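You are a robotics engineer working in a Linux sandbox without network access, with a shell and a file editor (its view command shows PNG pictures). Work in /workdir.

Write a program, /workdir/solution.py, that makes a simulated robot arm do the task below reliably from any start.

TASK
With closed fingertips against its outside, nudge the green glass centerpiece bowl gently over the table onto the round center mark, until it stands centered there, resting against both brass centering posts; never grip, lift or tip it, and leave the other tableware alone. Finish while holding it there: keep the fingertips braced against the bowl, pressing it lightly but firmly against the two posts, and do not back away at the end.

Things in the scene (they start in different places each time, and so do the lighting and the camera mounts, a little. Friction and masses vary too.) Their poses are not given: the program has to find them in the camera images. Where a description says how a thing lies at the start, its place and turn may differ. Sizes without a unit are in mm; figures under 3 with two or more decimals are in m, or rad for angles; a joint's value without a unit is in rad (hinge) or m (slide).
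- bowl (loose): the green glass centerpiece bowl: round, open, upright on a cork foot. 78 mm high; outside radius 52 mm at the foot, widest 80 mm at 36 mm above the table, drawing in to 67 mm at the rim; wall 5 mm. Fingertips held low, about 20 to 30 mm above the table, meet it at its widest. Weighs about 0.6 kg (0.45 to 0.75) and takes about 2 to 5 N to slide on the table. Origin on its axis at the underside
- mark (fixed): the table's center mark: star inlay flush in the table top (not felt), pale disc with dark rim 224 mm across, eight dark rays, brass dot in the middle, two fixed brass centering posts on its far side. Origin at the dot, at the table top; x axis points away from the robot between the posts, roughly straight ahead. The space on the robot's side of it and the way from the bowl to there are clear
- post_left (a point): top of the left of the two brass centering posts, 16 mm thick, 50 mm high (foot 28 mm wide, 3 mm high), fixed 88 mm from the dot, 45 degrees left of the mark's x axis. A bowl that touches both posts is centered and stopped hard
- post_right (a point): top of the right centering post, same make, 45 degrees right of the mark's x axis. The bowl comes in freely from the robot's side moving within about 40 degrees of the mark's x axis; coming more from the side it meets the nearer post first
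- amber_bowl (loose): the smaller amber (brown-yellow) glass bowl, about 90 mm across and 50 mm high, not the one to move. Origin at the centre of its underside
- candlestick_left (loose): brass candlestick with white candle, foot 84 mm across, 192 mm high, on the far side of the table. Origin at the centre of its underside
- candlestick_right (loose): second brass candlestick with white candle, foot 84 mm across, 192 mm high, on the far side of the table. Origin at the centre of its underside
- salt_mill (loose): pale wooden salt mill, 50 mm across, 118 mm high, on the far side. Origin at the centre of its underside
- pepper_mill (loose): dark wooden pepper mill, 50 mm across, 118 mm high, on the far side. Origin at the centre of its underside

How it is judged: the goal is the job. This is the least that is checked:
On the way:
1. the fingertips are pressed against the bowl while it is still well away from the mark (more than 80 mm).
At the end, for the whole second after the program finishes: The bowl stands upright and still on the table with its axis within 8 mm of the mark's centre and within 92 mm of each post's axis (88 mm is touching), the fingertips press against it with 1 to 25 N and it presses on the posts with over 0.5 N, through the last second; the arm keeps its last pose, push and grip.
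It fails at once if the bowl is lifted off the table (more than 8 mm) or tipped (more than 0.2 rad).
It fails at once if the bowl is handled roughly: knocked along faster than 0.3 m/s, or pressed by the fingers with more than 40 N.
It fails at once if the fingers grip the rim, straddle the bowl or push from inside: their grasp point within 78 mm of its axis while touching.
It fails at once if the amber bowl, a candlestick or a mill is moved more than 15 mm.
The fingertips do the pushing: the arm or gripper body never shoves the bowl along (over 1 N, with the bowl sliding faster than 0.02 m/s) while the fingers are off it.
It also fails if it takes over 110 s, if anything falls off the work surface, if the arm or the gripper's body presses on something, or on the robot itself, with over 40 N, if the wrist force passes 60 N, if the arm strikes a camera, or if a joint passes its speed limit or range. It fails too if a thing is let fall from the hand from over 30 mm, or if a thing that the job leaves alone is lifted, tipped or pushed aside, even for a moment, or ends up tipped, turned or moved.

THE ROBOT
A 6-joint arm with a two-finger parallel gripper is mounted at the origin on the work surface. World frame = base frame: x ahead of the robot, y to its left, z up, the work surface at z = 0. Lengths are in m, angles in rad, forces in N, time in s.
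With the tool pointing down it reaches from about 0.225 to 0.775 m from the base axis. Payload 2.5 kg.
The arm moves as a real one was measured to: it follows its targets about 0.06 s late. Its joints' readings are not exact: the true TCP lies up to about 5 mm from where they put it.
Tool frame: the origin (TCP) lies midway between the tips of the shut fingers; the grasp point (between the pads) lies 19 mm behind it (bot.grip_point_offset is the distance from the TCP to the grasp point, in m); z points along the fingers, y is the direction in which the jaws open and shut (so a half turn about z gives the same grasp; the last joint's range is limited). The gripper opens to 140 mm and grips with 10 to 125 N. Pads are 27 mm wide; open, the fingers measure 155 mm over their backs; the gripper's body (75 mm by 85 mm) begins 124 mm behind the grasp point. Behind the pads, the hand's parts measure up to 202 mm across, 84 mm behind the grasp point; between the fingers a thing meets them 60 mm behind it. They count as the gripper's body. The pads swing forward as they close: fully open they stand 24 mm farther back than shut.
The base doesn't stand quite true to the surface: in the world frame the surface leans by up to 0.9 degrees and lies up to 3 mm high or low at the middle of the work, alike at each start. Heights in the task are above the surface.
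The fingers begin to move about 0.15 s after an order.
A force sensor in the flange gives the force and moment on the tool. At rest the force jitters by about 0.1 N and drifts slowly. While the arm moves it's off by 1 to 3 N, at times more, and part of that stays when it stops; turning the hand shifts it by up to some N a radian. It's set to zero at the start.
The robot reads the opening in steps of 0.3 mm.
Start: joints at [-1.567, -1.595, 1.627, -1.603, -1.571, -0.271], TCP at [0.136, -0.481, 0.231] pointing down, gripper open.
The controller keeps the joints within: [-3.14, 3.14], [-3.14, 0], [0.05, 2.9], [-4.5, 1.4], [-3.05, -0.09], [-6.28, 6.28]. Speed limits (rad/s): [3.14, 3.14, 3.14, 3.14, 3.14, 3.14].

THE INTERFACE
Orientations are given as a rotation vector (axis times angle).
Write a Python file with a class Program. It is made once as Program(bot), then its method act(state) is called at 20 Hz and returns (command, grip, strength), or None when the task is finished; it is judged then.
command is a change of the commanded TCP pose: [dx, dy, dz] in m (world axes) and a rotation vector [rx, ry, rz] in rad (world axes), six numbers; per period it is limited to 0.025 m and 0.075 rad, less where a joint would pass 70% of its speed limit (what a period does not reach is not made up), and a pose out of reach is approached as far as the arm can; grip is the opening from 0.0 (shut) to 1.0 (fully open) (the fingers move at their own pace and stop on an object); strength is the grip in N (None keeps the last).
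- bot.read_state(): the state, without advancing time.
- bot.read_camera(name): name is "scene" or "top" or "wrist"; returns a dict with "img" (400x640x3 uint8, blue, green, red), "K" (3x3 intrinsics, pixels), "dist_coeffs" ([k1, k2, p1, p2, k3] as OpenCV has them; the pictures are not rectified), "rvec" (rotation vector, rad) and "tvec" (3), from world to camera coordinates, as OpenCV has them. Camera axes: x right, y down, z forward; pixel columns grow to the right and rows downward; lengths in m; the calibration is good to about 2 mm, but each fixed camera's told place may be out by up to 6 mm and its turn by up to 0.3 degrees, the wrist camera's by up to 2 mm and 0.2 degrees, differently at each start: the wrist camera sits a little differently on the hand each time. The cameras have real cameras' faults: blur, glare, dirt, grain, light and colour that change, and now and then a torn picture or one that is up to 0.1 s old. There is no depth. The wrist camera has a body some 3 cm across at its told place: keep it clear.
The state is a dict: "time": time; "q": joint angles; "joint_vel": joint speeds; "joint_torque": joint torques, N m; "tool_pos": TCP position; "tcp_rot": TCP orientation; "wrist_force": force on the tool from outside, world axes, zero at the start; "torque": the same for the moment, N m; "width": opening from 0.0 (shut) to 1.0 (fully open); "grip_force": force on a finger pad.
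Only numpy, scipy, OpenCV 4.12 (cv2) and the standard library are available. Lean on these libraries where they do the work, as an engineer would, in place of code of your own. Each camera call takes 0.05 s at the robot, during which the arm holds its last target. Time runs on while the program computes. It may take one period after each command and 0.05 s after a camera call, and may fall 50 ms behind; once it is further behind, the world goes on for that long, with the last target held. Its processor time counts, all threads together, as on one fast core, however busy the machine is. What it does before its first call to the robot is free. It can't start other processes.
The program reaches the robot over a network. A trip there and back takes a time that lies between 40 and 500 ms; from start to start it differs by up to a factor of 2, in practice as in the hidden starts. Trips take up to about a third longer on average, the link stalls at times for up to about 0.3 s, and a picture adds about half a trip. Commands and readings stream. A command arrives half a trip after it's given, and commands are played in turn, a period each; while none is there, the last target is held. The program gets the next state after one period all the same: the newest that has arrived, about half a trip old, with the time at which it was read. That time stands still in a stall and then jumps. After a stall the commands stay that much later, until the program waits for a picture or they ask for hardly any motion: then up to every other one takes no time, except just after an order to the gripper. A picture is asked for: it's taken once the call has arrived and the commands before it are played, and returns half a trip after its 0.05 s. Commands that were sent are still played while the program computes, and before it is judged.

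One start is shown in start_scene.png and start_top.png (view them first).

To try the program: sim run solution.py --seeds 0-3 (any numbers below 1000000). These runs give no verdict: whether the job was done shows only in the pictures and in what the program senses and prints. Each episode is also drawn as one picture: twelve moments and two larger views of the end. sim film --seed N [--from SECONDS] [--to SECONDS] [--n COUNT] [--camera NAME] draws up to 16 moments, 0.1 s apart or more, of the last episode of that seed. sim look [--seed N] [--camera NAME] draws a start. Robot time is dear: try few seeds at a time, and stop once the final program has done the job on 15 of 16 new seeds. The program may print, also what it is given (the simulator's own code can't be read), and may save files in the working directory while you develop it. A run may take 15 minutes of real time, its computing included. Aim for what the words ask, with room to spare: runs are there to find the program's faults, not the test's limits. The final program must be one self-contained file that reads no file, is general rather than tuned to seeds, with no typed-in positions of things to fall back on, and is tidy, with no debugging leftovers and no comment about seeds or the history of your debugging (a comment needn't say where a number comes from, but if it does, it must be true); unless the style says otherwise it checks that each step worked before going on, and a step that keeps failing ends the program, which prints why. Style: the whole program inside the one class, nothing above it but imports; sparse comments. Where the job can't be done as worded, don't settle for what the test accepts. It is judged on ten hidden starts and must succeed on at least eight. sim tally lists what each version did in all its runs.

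View /workdir/start_scene.png

View /workdir/start_top.png

```bash
cd /workdir; ls -la; sim --help; sim run --help; sim look --help; sim film --help; nproc; python3 -c "import cv2,scipy;print(cv2.__version__,scipy.__version__)"
```

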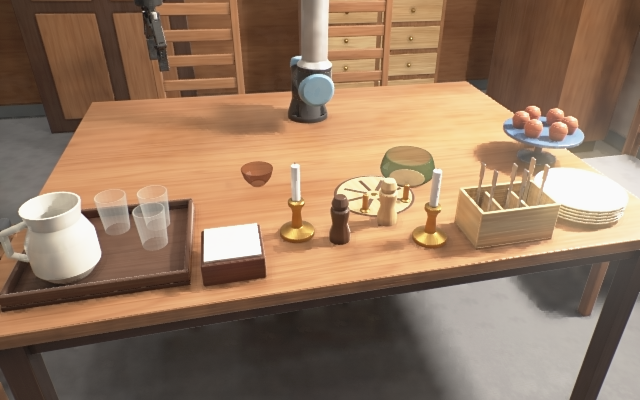

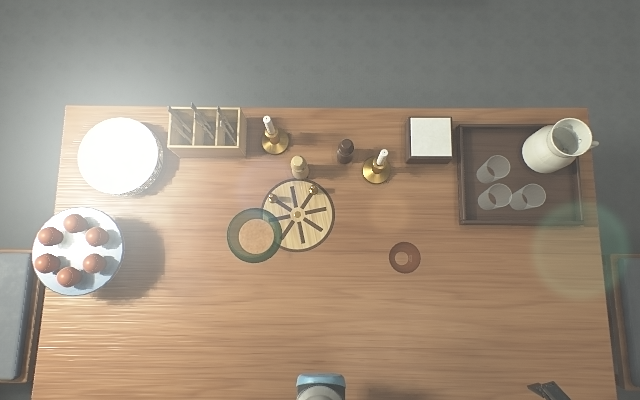

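```text
total 556
drwxr-xr-x  3 agent agent   4096 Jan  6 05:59 .
drwxr-xr-x 23 root  root    4096 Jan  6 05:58 ..
drwxr-xr-x  2 agent agent   4096 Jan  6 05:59 pics
-rw-r--r--  1 agent agent 283947 Jan  1  1970 start_scene.png
-rw-r--r--  1 agent agent 268089 Jan  1  1970 start_top.png
usage: sim [-h] {run,look,film,tally} ...

positional arguments:
  {run,look,film,tally}

options:
  -h, --help            show this help message and exit
usage: sim run [-h] [--seeds SEEDS] [--film] program

positional arguments:
  program

options:
  -h, --help     show this help message and exit
  --seeds SEEDS
  --film
usage: sim look [-h] [--seed SEED] [--camera CAMERA]

options:
  -h, --help       show this help message and exit
  --seed SEED
  --camera CAMERA
usage: sim film [-h] [--seed SEED] [--from START] [--to STOP] [--n N]
                [--camera CAMERA]

options:
  -h, --help       show this help message and exit
  --seed SEED
  --from START
  --to STOP
  --n N
  --camera CAMERA
4
4.12.0 1.16.1
```

```bash
cd /workdir; for s in 1 2 3 4 5 6 7 8 9 10 11 12; do sim look --seed $s --camera top; done; sim look --seed 1 --camera wrist; sim look --seed 1; ls pics
```

```text
picture: /workdir/pics/look_1.png
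picture: /workdir/pics/look_2.png
picture: /workdir/pics/look_3.png
picture: /workdir/pics/look_4.png
picture: /workdir/pics/look_5.png
picture: /workdir/pics/look_6.png
picture: /workdir/pics/look_7.png
picture: /workdir/pics/look_8.png
picture: /workdir/pics/look_9.png
picture: /workdir/pics/look_10.png
picture: /workdir/pics/look_11.png
picture: /workdir/pics/look_12.png
picture: /workdir/pics/look_13.png
picture: /workdir/pics/look_14.png
look_1.png
look_10.png
look_11.png
look_12.png
look_13.png
look_14.png
look_2.png
look_3.png
look_4.png
look_5.png
look_6.png
look_7.png
look_8.png
look_9.png
```

```bash
cd /workdir; python3 -c "
import cv2,numpy as np
im=[cv2.imread(f'pics/look_{i}.png') for i in range(1,13)]
print(im[0].shape)
cv2.imwrite('m.png',np.vstack([np.hstack(im[i:i+3]) for i in range(0,12,3)]))"
```

View /workdir/m.png

View /workdir/pics/look_13.png

```text
(400, 640, 3)
```

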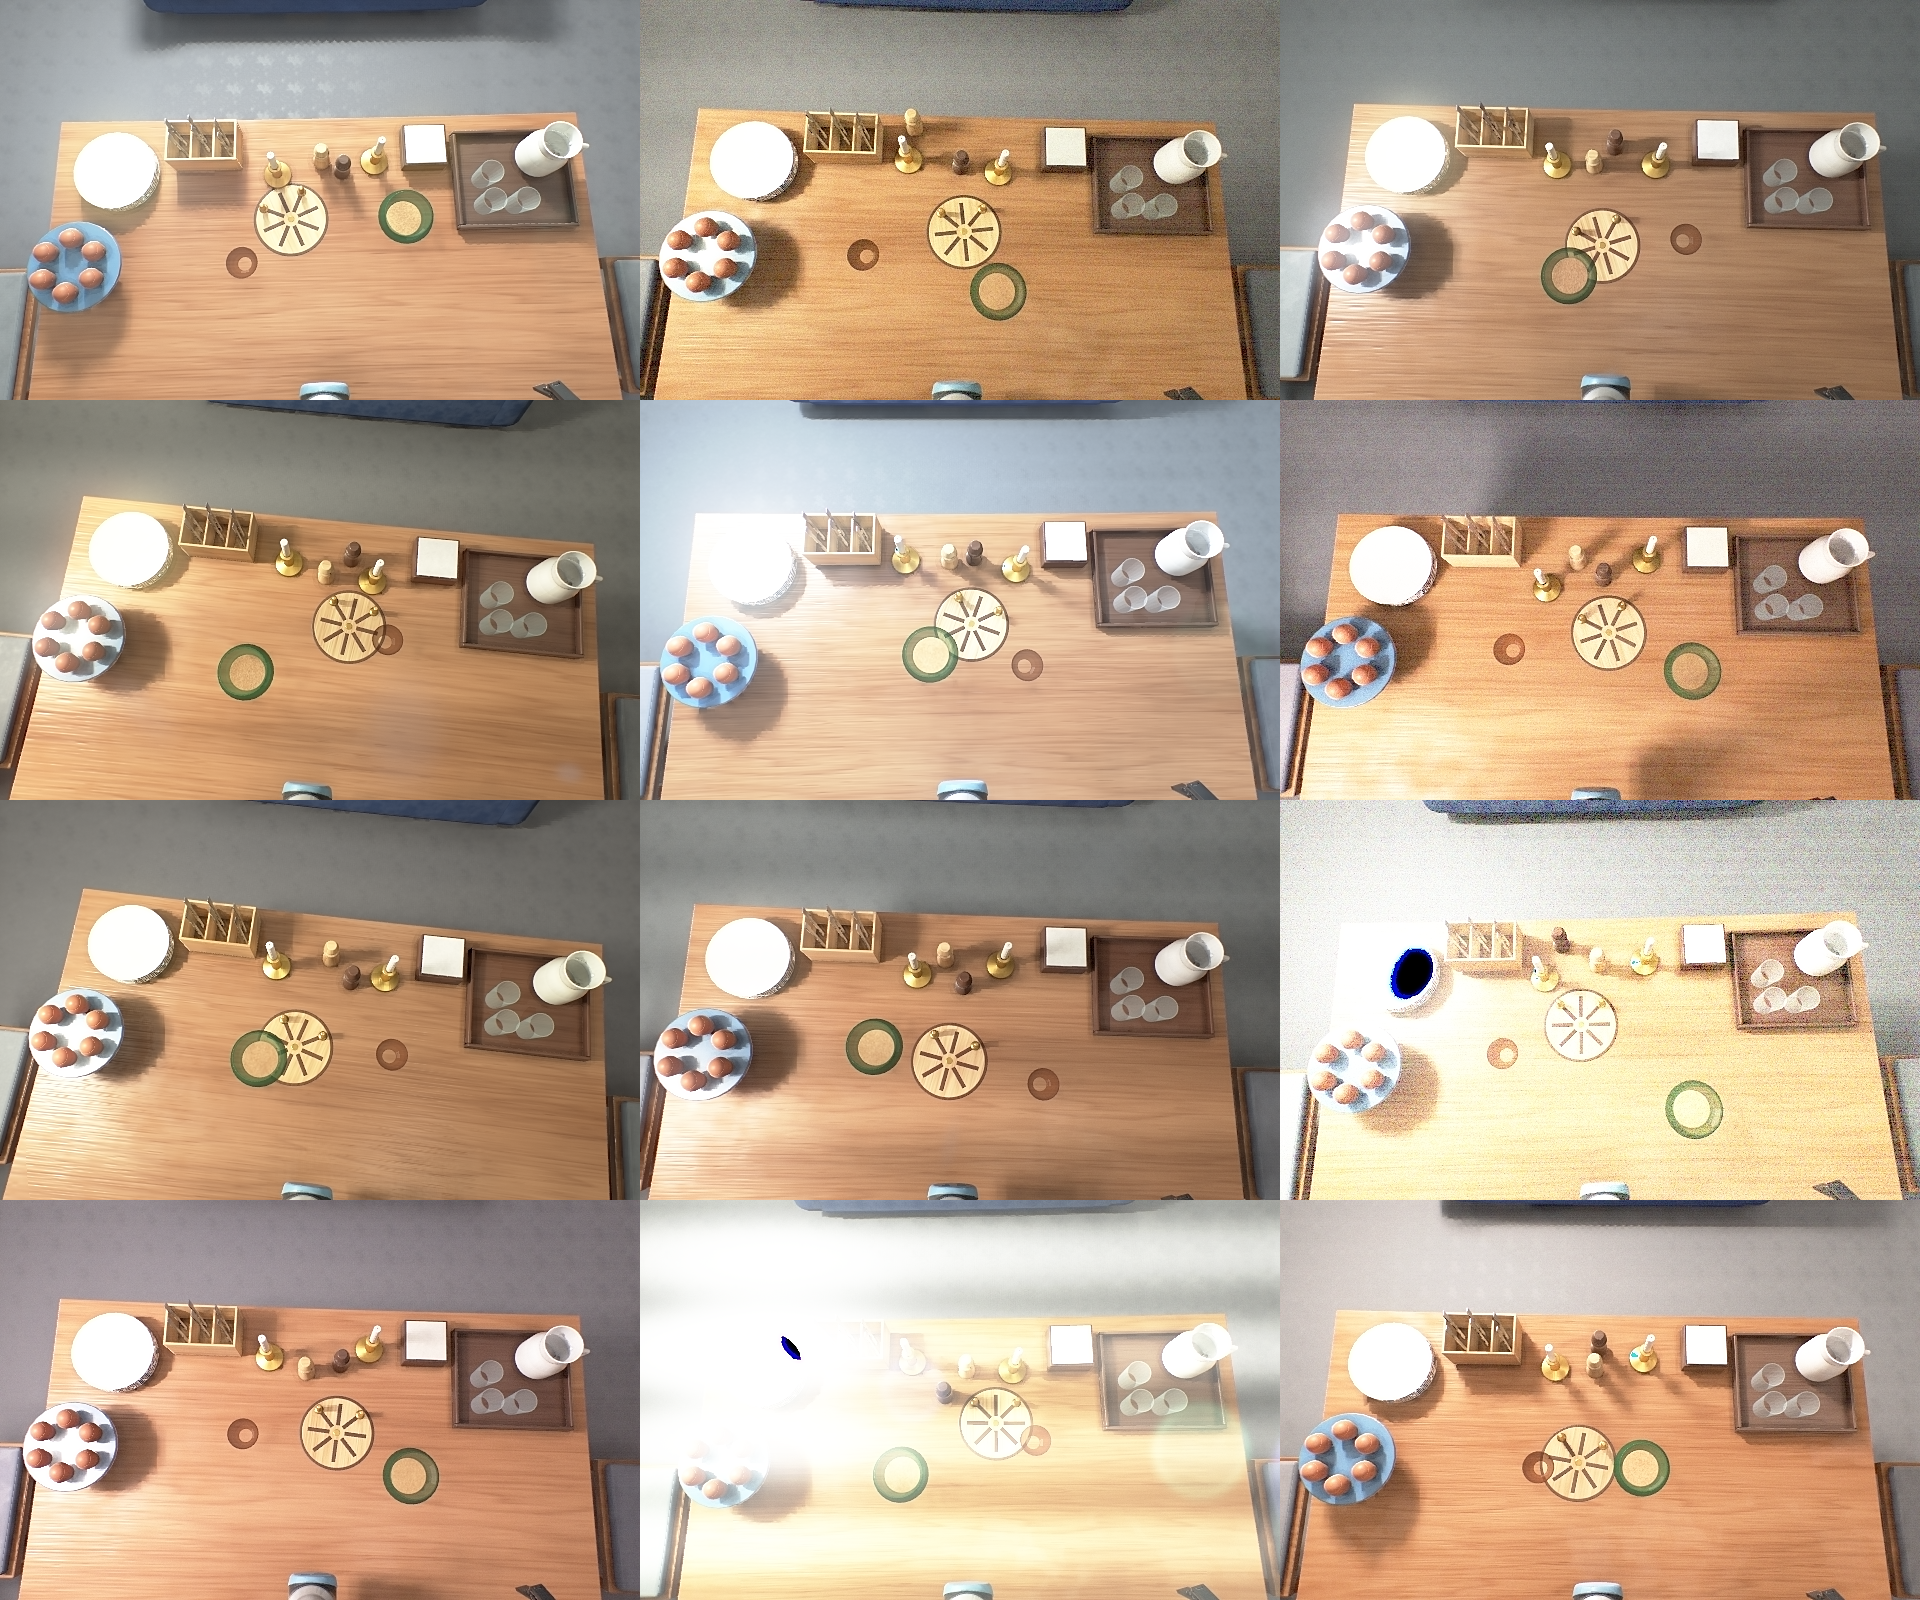

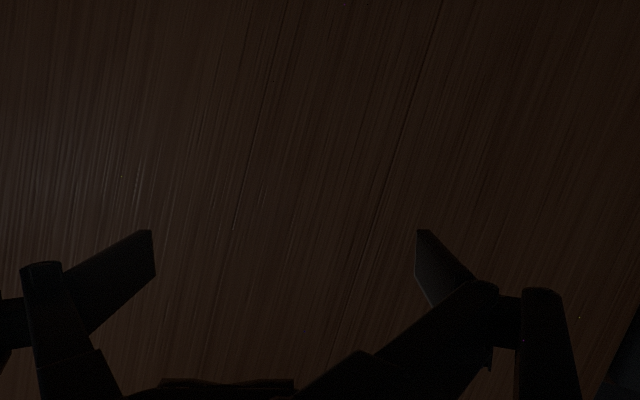

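```bash
cd /workdir; mkdir -p d; cat > probe.py <<'E'
import numpy as np, cv2, pickle, time
from scipy.spatial.transform import Rotation as R
class Program:
    def __init__(s,bot):
        s.bot=bot; s.g=s.run(); s.data=[]; s.log=[]
    def act(s,st):
        s.st=st; s.log.append(st)
        return next(s.g,None)
    def snap(s,tag):
        for n in ('top','scene','wrist'):
            t0=s.bot.read_state()['time']
            c=s.bot.read_camera(n); st=s.bot.read_state()
            s.data.append((tag,n,c,st))
            Rc=R.from_rotvec(np.ravel(c['rvec'])); p=-Rc.inv().apply(np.ravel(c['tvec']))
            if tag==0: print(n,c.keys(),c['K'],c['dist_coeffs'],p,Rc.inv().as_matrix().round(3))
            if n=='wrist':
                Rt=R.from_rotvec(st['tcp_rot']); print('in tool',Rt.inv().apply(p-st['tool_pos']),(Rt.inv()*Rc.inv()).as_matrix().round(3),t0,st['time'])
    def go(s,p,r,n):
        dp=(np.array(p)-s.p)/n; dr=(r*s.r.inv()).as_rotvec()/n
        for i in range(n): yield np.r_[dp,dr],0.,20
        s.p=np.array(p); s.r=r
        for i in range(20): yield np.zeros(6),0.,20
        print(s.st['time'],s.st['tool_pos'],s.st['q'],s.st['wrist_force'])
    def run(s):
        print(s.st,s.bot.grip_point_offset)
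        s.p=np.array(s.st['tool_pos']); s.r=R.from_rotvec(s.st['tcp_rot']); print(s.r.as_matrix().round(3))
        s.snap(0)
        down=lambda a:R.from_euler('z',a)*R.from_euler('x',np.pi)
        y0=np.arctan2(*s.r.as_matrix()[1::-1,0])
        print(y0)
        yield from s.go([.33,-.25,.28],down(y0+.6),30)
        yield from s.go([.42,0,.28],down(y0+1.3),30)
        s.snap(1)
        yield from s.go([.42,0,.2],down(y0+1.3),15)
        s.snap(2)
        pickle.dump((s.data,s.log),open('d/probe%d.pk'%time.time(),'wb'))
E
sim run probe.py --seeds 11; ls d
```

```text
seed 11: ran (12.81 s)
  peaks (forces smoothed over 0.04 s; joint_speed as a share of its limit): {'wrist_N': 2.91, 'joint_speed': 0.16}
  printed:
    {'time': 0.0, 'q': array([-1.567296, -1.5945  ,  1.627188, -1.603512, -1.570788, -0.271296]), 'joint_vel': array([ 0.00114992, -0.00130842, -0.00386508, -0.00256105, -0.0011947 ,
           -0.00051094]), 'joint_torque': array([  0.22184122, -22.5942685 , -23.77399613,  -2.58573935,
             0.05360789,  -0.10055515]), 'tool_pos': array([ 0.13568824, -0.48125499,  0.23120596]), 'tcp_rot': array([ 2.50475499e+00, -1.89623319e+00,  3.67591683e-05]), 'wrist_force': array([0., 0., 0.]), 'torque': array([ 0.00500923, -0.00925824, -0.00826847]), 'grip_force': 0.0, 'width': 1.0001} 0.0188
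    [[ 0.271 -0.962  0.   ]
     [-0.962 -0.271 -0.   ]
     [ 0.    -0.    -1.   ]]
    top dict_keys(['img', 'K', 'dist_coeffs', 'rvec', 'tvec']) [[409.2   0.  322.6]
     [  0.  409.2 213.4]
     [  0.    0.    1. ]] [0.0384 0.     0.     0.     0.    ] [ 0.42329557 -0.00872028  1.21351047] [[-0.006 -0.984  0.176]
     [-1.     0.009  0.017]
     [-0.019 -0.176 -0.984]]
    scene dict_keys(['img', 'K', 'dist_coeffs', 'rvec', 'tvec']) [[489.2   0.  350.7]
     [  0.  489.2 183.2]
     [  0.    0.    1. ]] [0.0271 0.     0.     0.     0.    ] [ 1.72231627 -0.25941558  0.69022247] [[ 0.228  0.477 -0.849]
     [ 0.974 -0.111  0.199]
     [ 0.001 -0.872 -0.49 ]]
    wrist dict_keys(['img', 'K', 'dist_coeffs', 'rvec', 'tvec']) [[392.68   0.   327.41]
     [  0.   392.18 203.48]
     [  0.     0.     1.  ]] [-5.493e-02  6.111e-02 -2.000e-05  1.050e-03 -2.057e-02] [ 0.13272819 -0.55137714  0.45574256] [[-0.963 -0.265 -0.055]
     [-0.271  0.943  0.195]
     [ 0.     0.203 -0.979]]
    in tool [ 0.06669804  0.02186919 -0.22454343] [[-0.    -0.979 -0.203]
     [ 1.    -0.     0.   ]
     [-0.    -0.203  0.979]] 0.8917 1.3833
    -1.2959999998935463
    3.7167 [ 0.32999833 -0.24998625  0.27999168] [-0.977916 -1.8021    1.681452 -1.450116 -1.5708   -0.281916] [ 1.3335007   0.15049536 -0.07575442]
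    6.4083 [4.19995849e-01 1.26864295e-05 2.79990874e-01] [-0.324684 -1.78722   1.670184 -1.45374  -1.570812 -0.328704] [2.07338311 0.33229635 1.35081534]
    in tool [ 0.06669309  0.02187235 -0.22455027] [[-0.    -0.979 -0.203]
     [ 1.    -0.     0.   ]
     [-0.    -0.203  0.979]] 7.4917 8.025
    9.725 [4.19989678e-01 9.72366204e-06 1.99985754e-01] [-0.324696 -1.790136  1.876884 -1.657512 -1.570812 -0.328692] [2.13768205 0.85404584 1.06373886]
    in tool [ 0.06669661  0.02187509 -0.22453713] [[-0.    -0.979 -0.203]
     [ 1.    -0.     0.   ]
     [-0.    -0.203  0.979]] 10.825 11.35
seed 11 drawn, picture: /workdir/pics/film_1_11.png
1 run
probe1799215338.pk
```

```bash
cd /workdir; python3 -c "
import cv2,numpy as np,pickle,glob
d,l=pickle.load(open(glob.glob('d/probe*')[0],'rb'))
im=[x[2]['img'] for x in d]
cv2.imwrite('m.png',np.vstack([np.hstack(im[i:i+3]) for i in range(0,9,3)]))
for s in l[::3]: print(round(s['time'],3),s['tool_pos'].round(4),s['wrist_force'].round(2),s['torque'].round(3),s['width'])
"
```

View /workdir/m.png

View /workdir/pics/film_1_11.png

```text
0.0 [ 0.1357 -0.4813  0.2312] [0. 0. 0.] [ 0.005 -0.009 -0.008] 1.0001
1.492 [ 0.1357 -0.4812  0.2312] [ 0.19 -0.1   0.12] [-0.004  0.001  0.002] 1.0001
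1.7 [ 0.1357 -0.4812  0.2312] [ 0.07 -0.37 -0.15] [ 0.007 -0.004 -0.01 ] 1.0001
1.808 [ 0.1404 -0.4755  0.2321] [2.14 2.08 1.64] [ 0.338 -0.296 -0.005] 1.0001
2.008 [ 0.1629 -0.4489  0.238 ] [ 0.2  -1.73 -0.38] [-0.008  0.001 -0.003] 0.7515428571428571
2.158 [ 0.1814 -0.4269  0.2427] [ 0.76 -1.42 -0.38] [-0.032  0.014 -0.002] 0.4834142857142857
2.242 [ 0.1921 -0.4141  0.2454] [-0.62 -0.59  0.25] [-0.004 -0.019 -0.011] 0.33467142857142856
2.458 [ 0.2202 -0.3807  0.2525] [ 1.1  -1.5   1.03] [-0.005 -0.007  0.003] 0.001957142857142857
2.558 [ 0.2332 -0.3653  0.2557] [ 0.93 -0.46  1.61] [-0.011 -0.014 -0.014] 0.0
2.7 [ 0.2515 -0.3435  0.2603] [ 1.13 -0.49  0.87] [0.012 0.001 0.009] 0.0
2.9 [ 0.2774 -0.3126  0.2668] [ 0.93 -0.01  1.36] [-0.006 -0.008 -0.001] 0.0
3.058 [ 0.2979 -0.2882  0.272 ] [ 1.72 -0.81  0.39] [-0.001  0.002  0.007] 0.0
3.192 [ 0.3152 -0.2677  0.2763] [ 0.3  -0.44  0.65] [-0.005 -0.014 -0.001] 0.0
3.292 [ 0.3276 -0.2529  0.2795] [3.67 2.99 0.86] [ 0.518 -0.432 -0.003] 0.0
3.483 [ 0.3301 -0.2499  0.28  ] [1.56 0.42 0.43] [-0.016  0.005  0.01 ] 0.0
3.642 [ 0.33 -0.25  0.28] [1.28 0.38 0.2 ] [-0.008 -0.001 -0.002] 0.0
3.717 [ 0.33 -0.25  0.28] [ 1.33  0.15 -0.08] [-0.008 -0.003  0.009] 0.0
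3.933 [ 0.33 -0.25  0.28] [1.37 0.11 0.13] [-0.009 -0.004  0.005] 0.0
4.092 [ 0.33 -0.25  0.28] [1.41 0.08 0.33] [-0.014 -0.005  0.022] 0.0
4.242 [ 0.33 -0.25  0.28] [1.37 0.37 0.18] [-0.015  0.004  0.013] 0.0
4.4 [ 0.3361 -0.2332  0.2798] [1.78 0.49 0.55] [-0.012 -0.009  0.005] 0.0
4.55 [ 0.3452 -0.208   0.28  ] [ 0.33 -0.33 -0.19] [ 0.004 -0.001  0.005] 0.0
4.692 [ 0.3537 -0.1844  0.28  ] [ 1.04 -0.85 -0.13] [-0.007 -0.009 -0.003] 0.0
4.858 [ 0.3637 -0.1566  0.28  ] [ 1.47 -0.07  1.44] [-0.009 -0.031  0.006] 0.0
5.008 [ 0.3722 -0.1329  0.28  ] [ 1.15 -1.7   0.02] [-0.033 -0.008  0.004] 0.0
5.117 [ 0.3787 -0.1149  0.28  ] [0.63 0.62 1.32] [-0.014 -0.013  0.004] 0.0
5.283 [ 0.3885 -0.0874  0.28  ] [ 3.62  3.61 -0.02] [ 0.546 -0.193  0.006] -0.0
5.392 [ 0.3932 -0.0745  0.28  ] [1.47 0.91 1.37] [-0.082 -0.006 -0.002] 0.0
5.542 [ 0.4022 -0.0497  0.28  ] [2.49 1.7  1.85] [ 0.003 -0.025 -0.013] 0.0
5.75 [ 0.4147 -0.0149  0.28  ] [ 0.98 -0.86  0.62] [-0.008 -0.015 -0.009] 0.0
5.875 [ 4.199e-01 -1.000e-04  2.800e-01] [3.19 1.08 0.92] [ 0.179 -0.075 -0.016] -0.0
6.042 [4.2e-01 1.0e-04 2.8e-01] [2.12 0.15 0.92] [-0.015 -0.017 -0.002] -0.0
6.208 [0.42 0.   0.28] [2.15 0.38 1.09] [-0.012 -0.029  0.004] -0.0
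6.358 [0.42 0.   0.28] [2.08 0.19 1.11] [-0.007 -0.011  0.011] -0.0
8.092 [0.42 0.   0.28] [2.12 0.15 1.05] [-0.007 -0.014 -0.003] -0.0
8.267 [0.42 0.   0.28] [2.06 0.6  0.96] [-0.001 -0.021  0.   ] 0.0
8.4 [ 0.4201 -0.      0.2793] [2.2  0.48 3.1 ] [ 0.002 -0.025 -0.008] -0.0
8.575 [ 0.42   -0.      0.2621] [ 1.98 -0.03 -1.06] [-0.036 -0.035  0.004] 0.0
8.708 [ 0.4201 -0.      0.2514] [0.31 0.32 0.78] [-0.01  -0.031  0.007] 0.0
8.833 [0.42  0.    0.238] [ 1.97 -0.75  1.49] [-0.01  -0.027  0.004] 0.0
9.025 [0.42   0.     0.2175] [ 1.42 -1.01  0.72] [ 0.007 -0.026 -0.006] 0.0
9.167 [0.4199 0.     0.2026] [ 2.57  0.21 -1.05] [-0.019 -0.039  0.005] 0.0
9.258 [4.198e-01 1.000e-04 1.998e-01] [2.37 0.94 0.34] [-0.007 -0.028  0.002] 0.0
9.45 [0.42 0.   0.2 ] [2.17 1.09 0.89] [-0.012 -0.019  0.01 ] 0.0
9.617 [0.42 0.   0.2 ] [2.07 0.84 0.94] [-0.028 -0.022  0.007] -0.0
9.725 [0.42 0.   0.2 ] [2.14 0.85 1.06] [-0.012 -0.013 -0.007] -0.0
```

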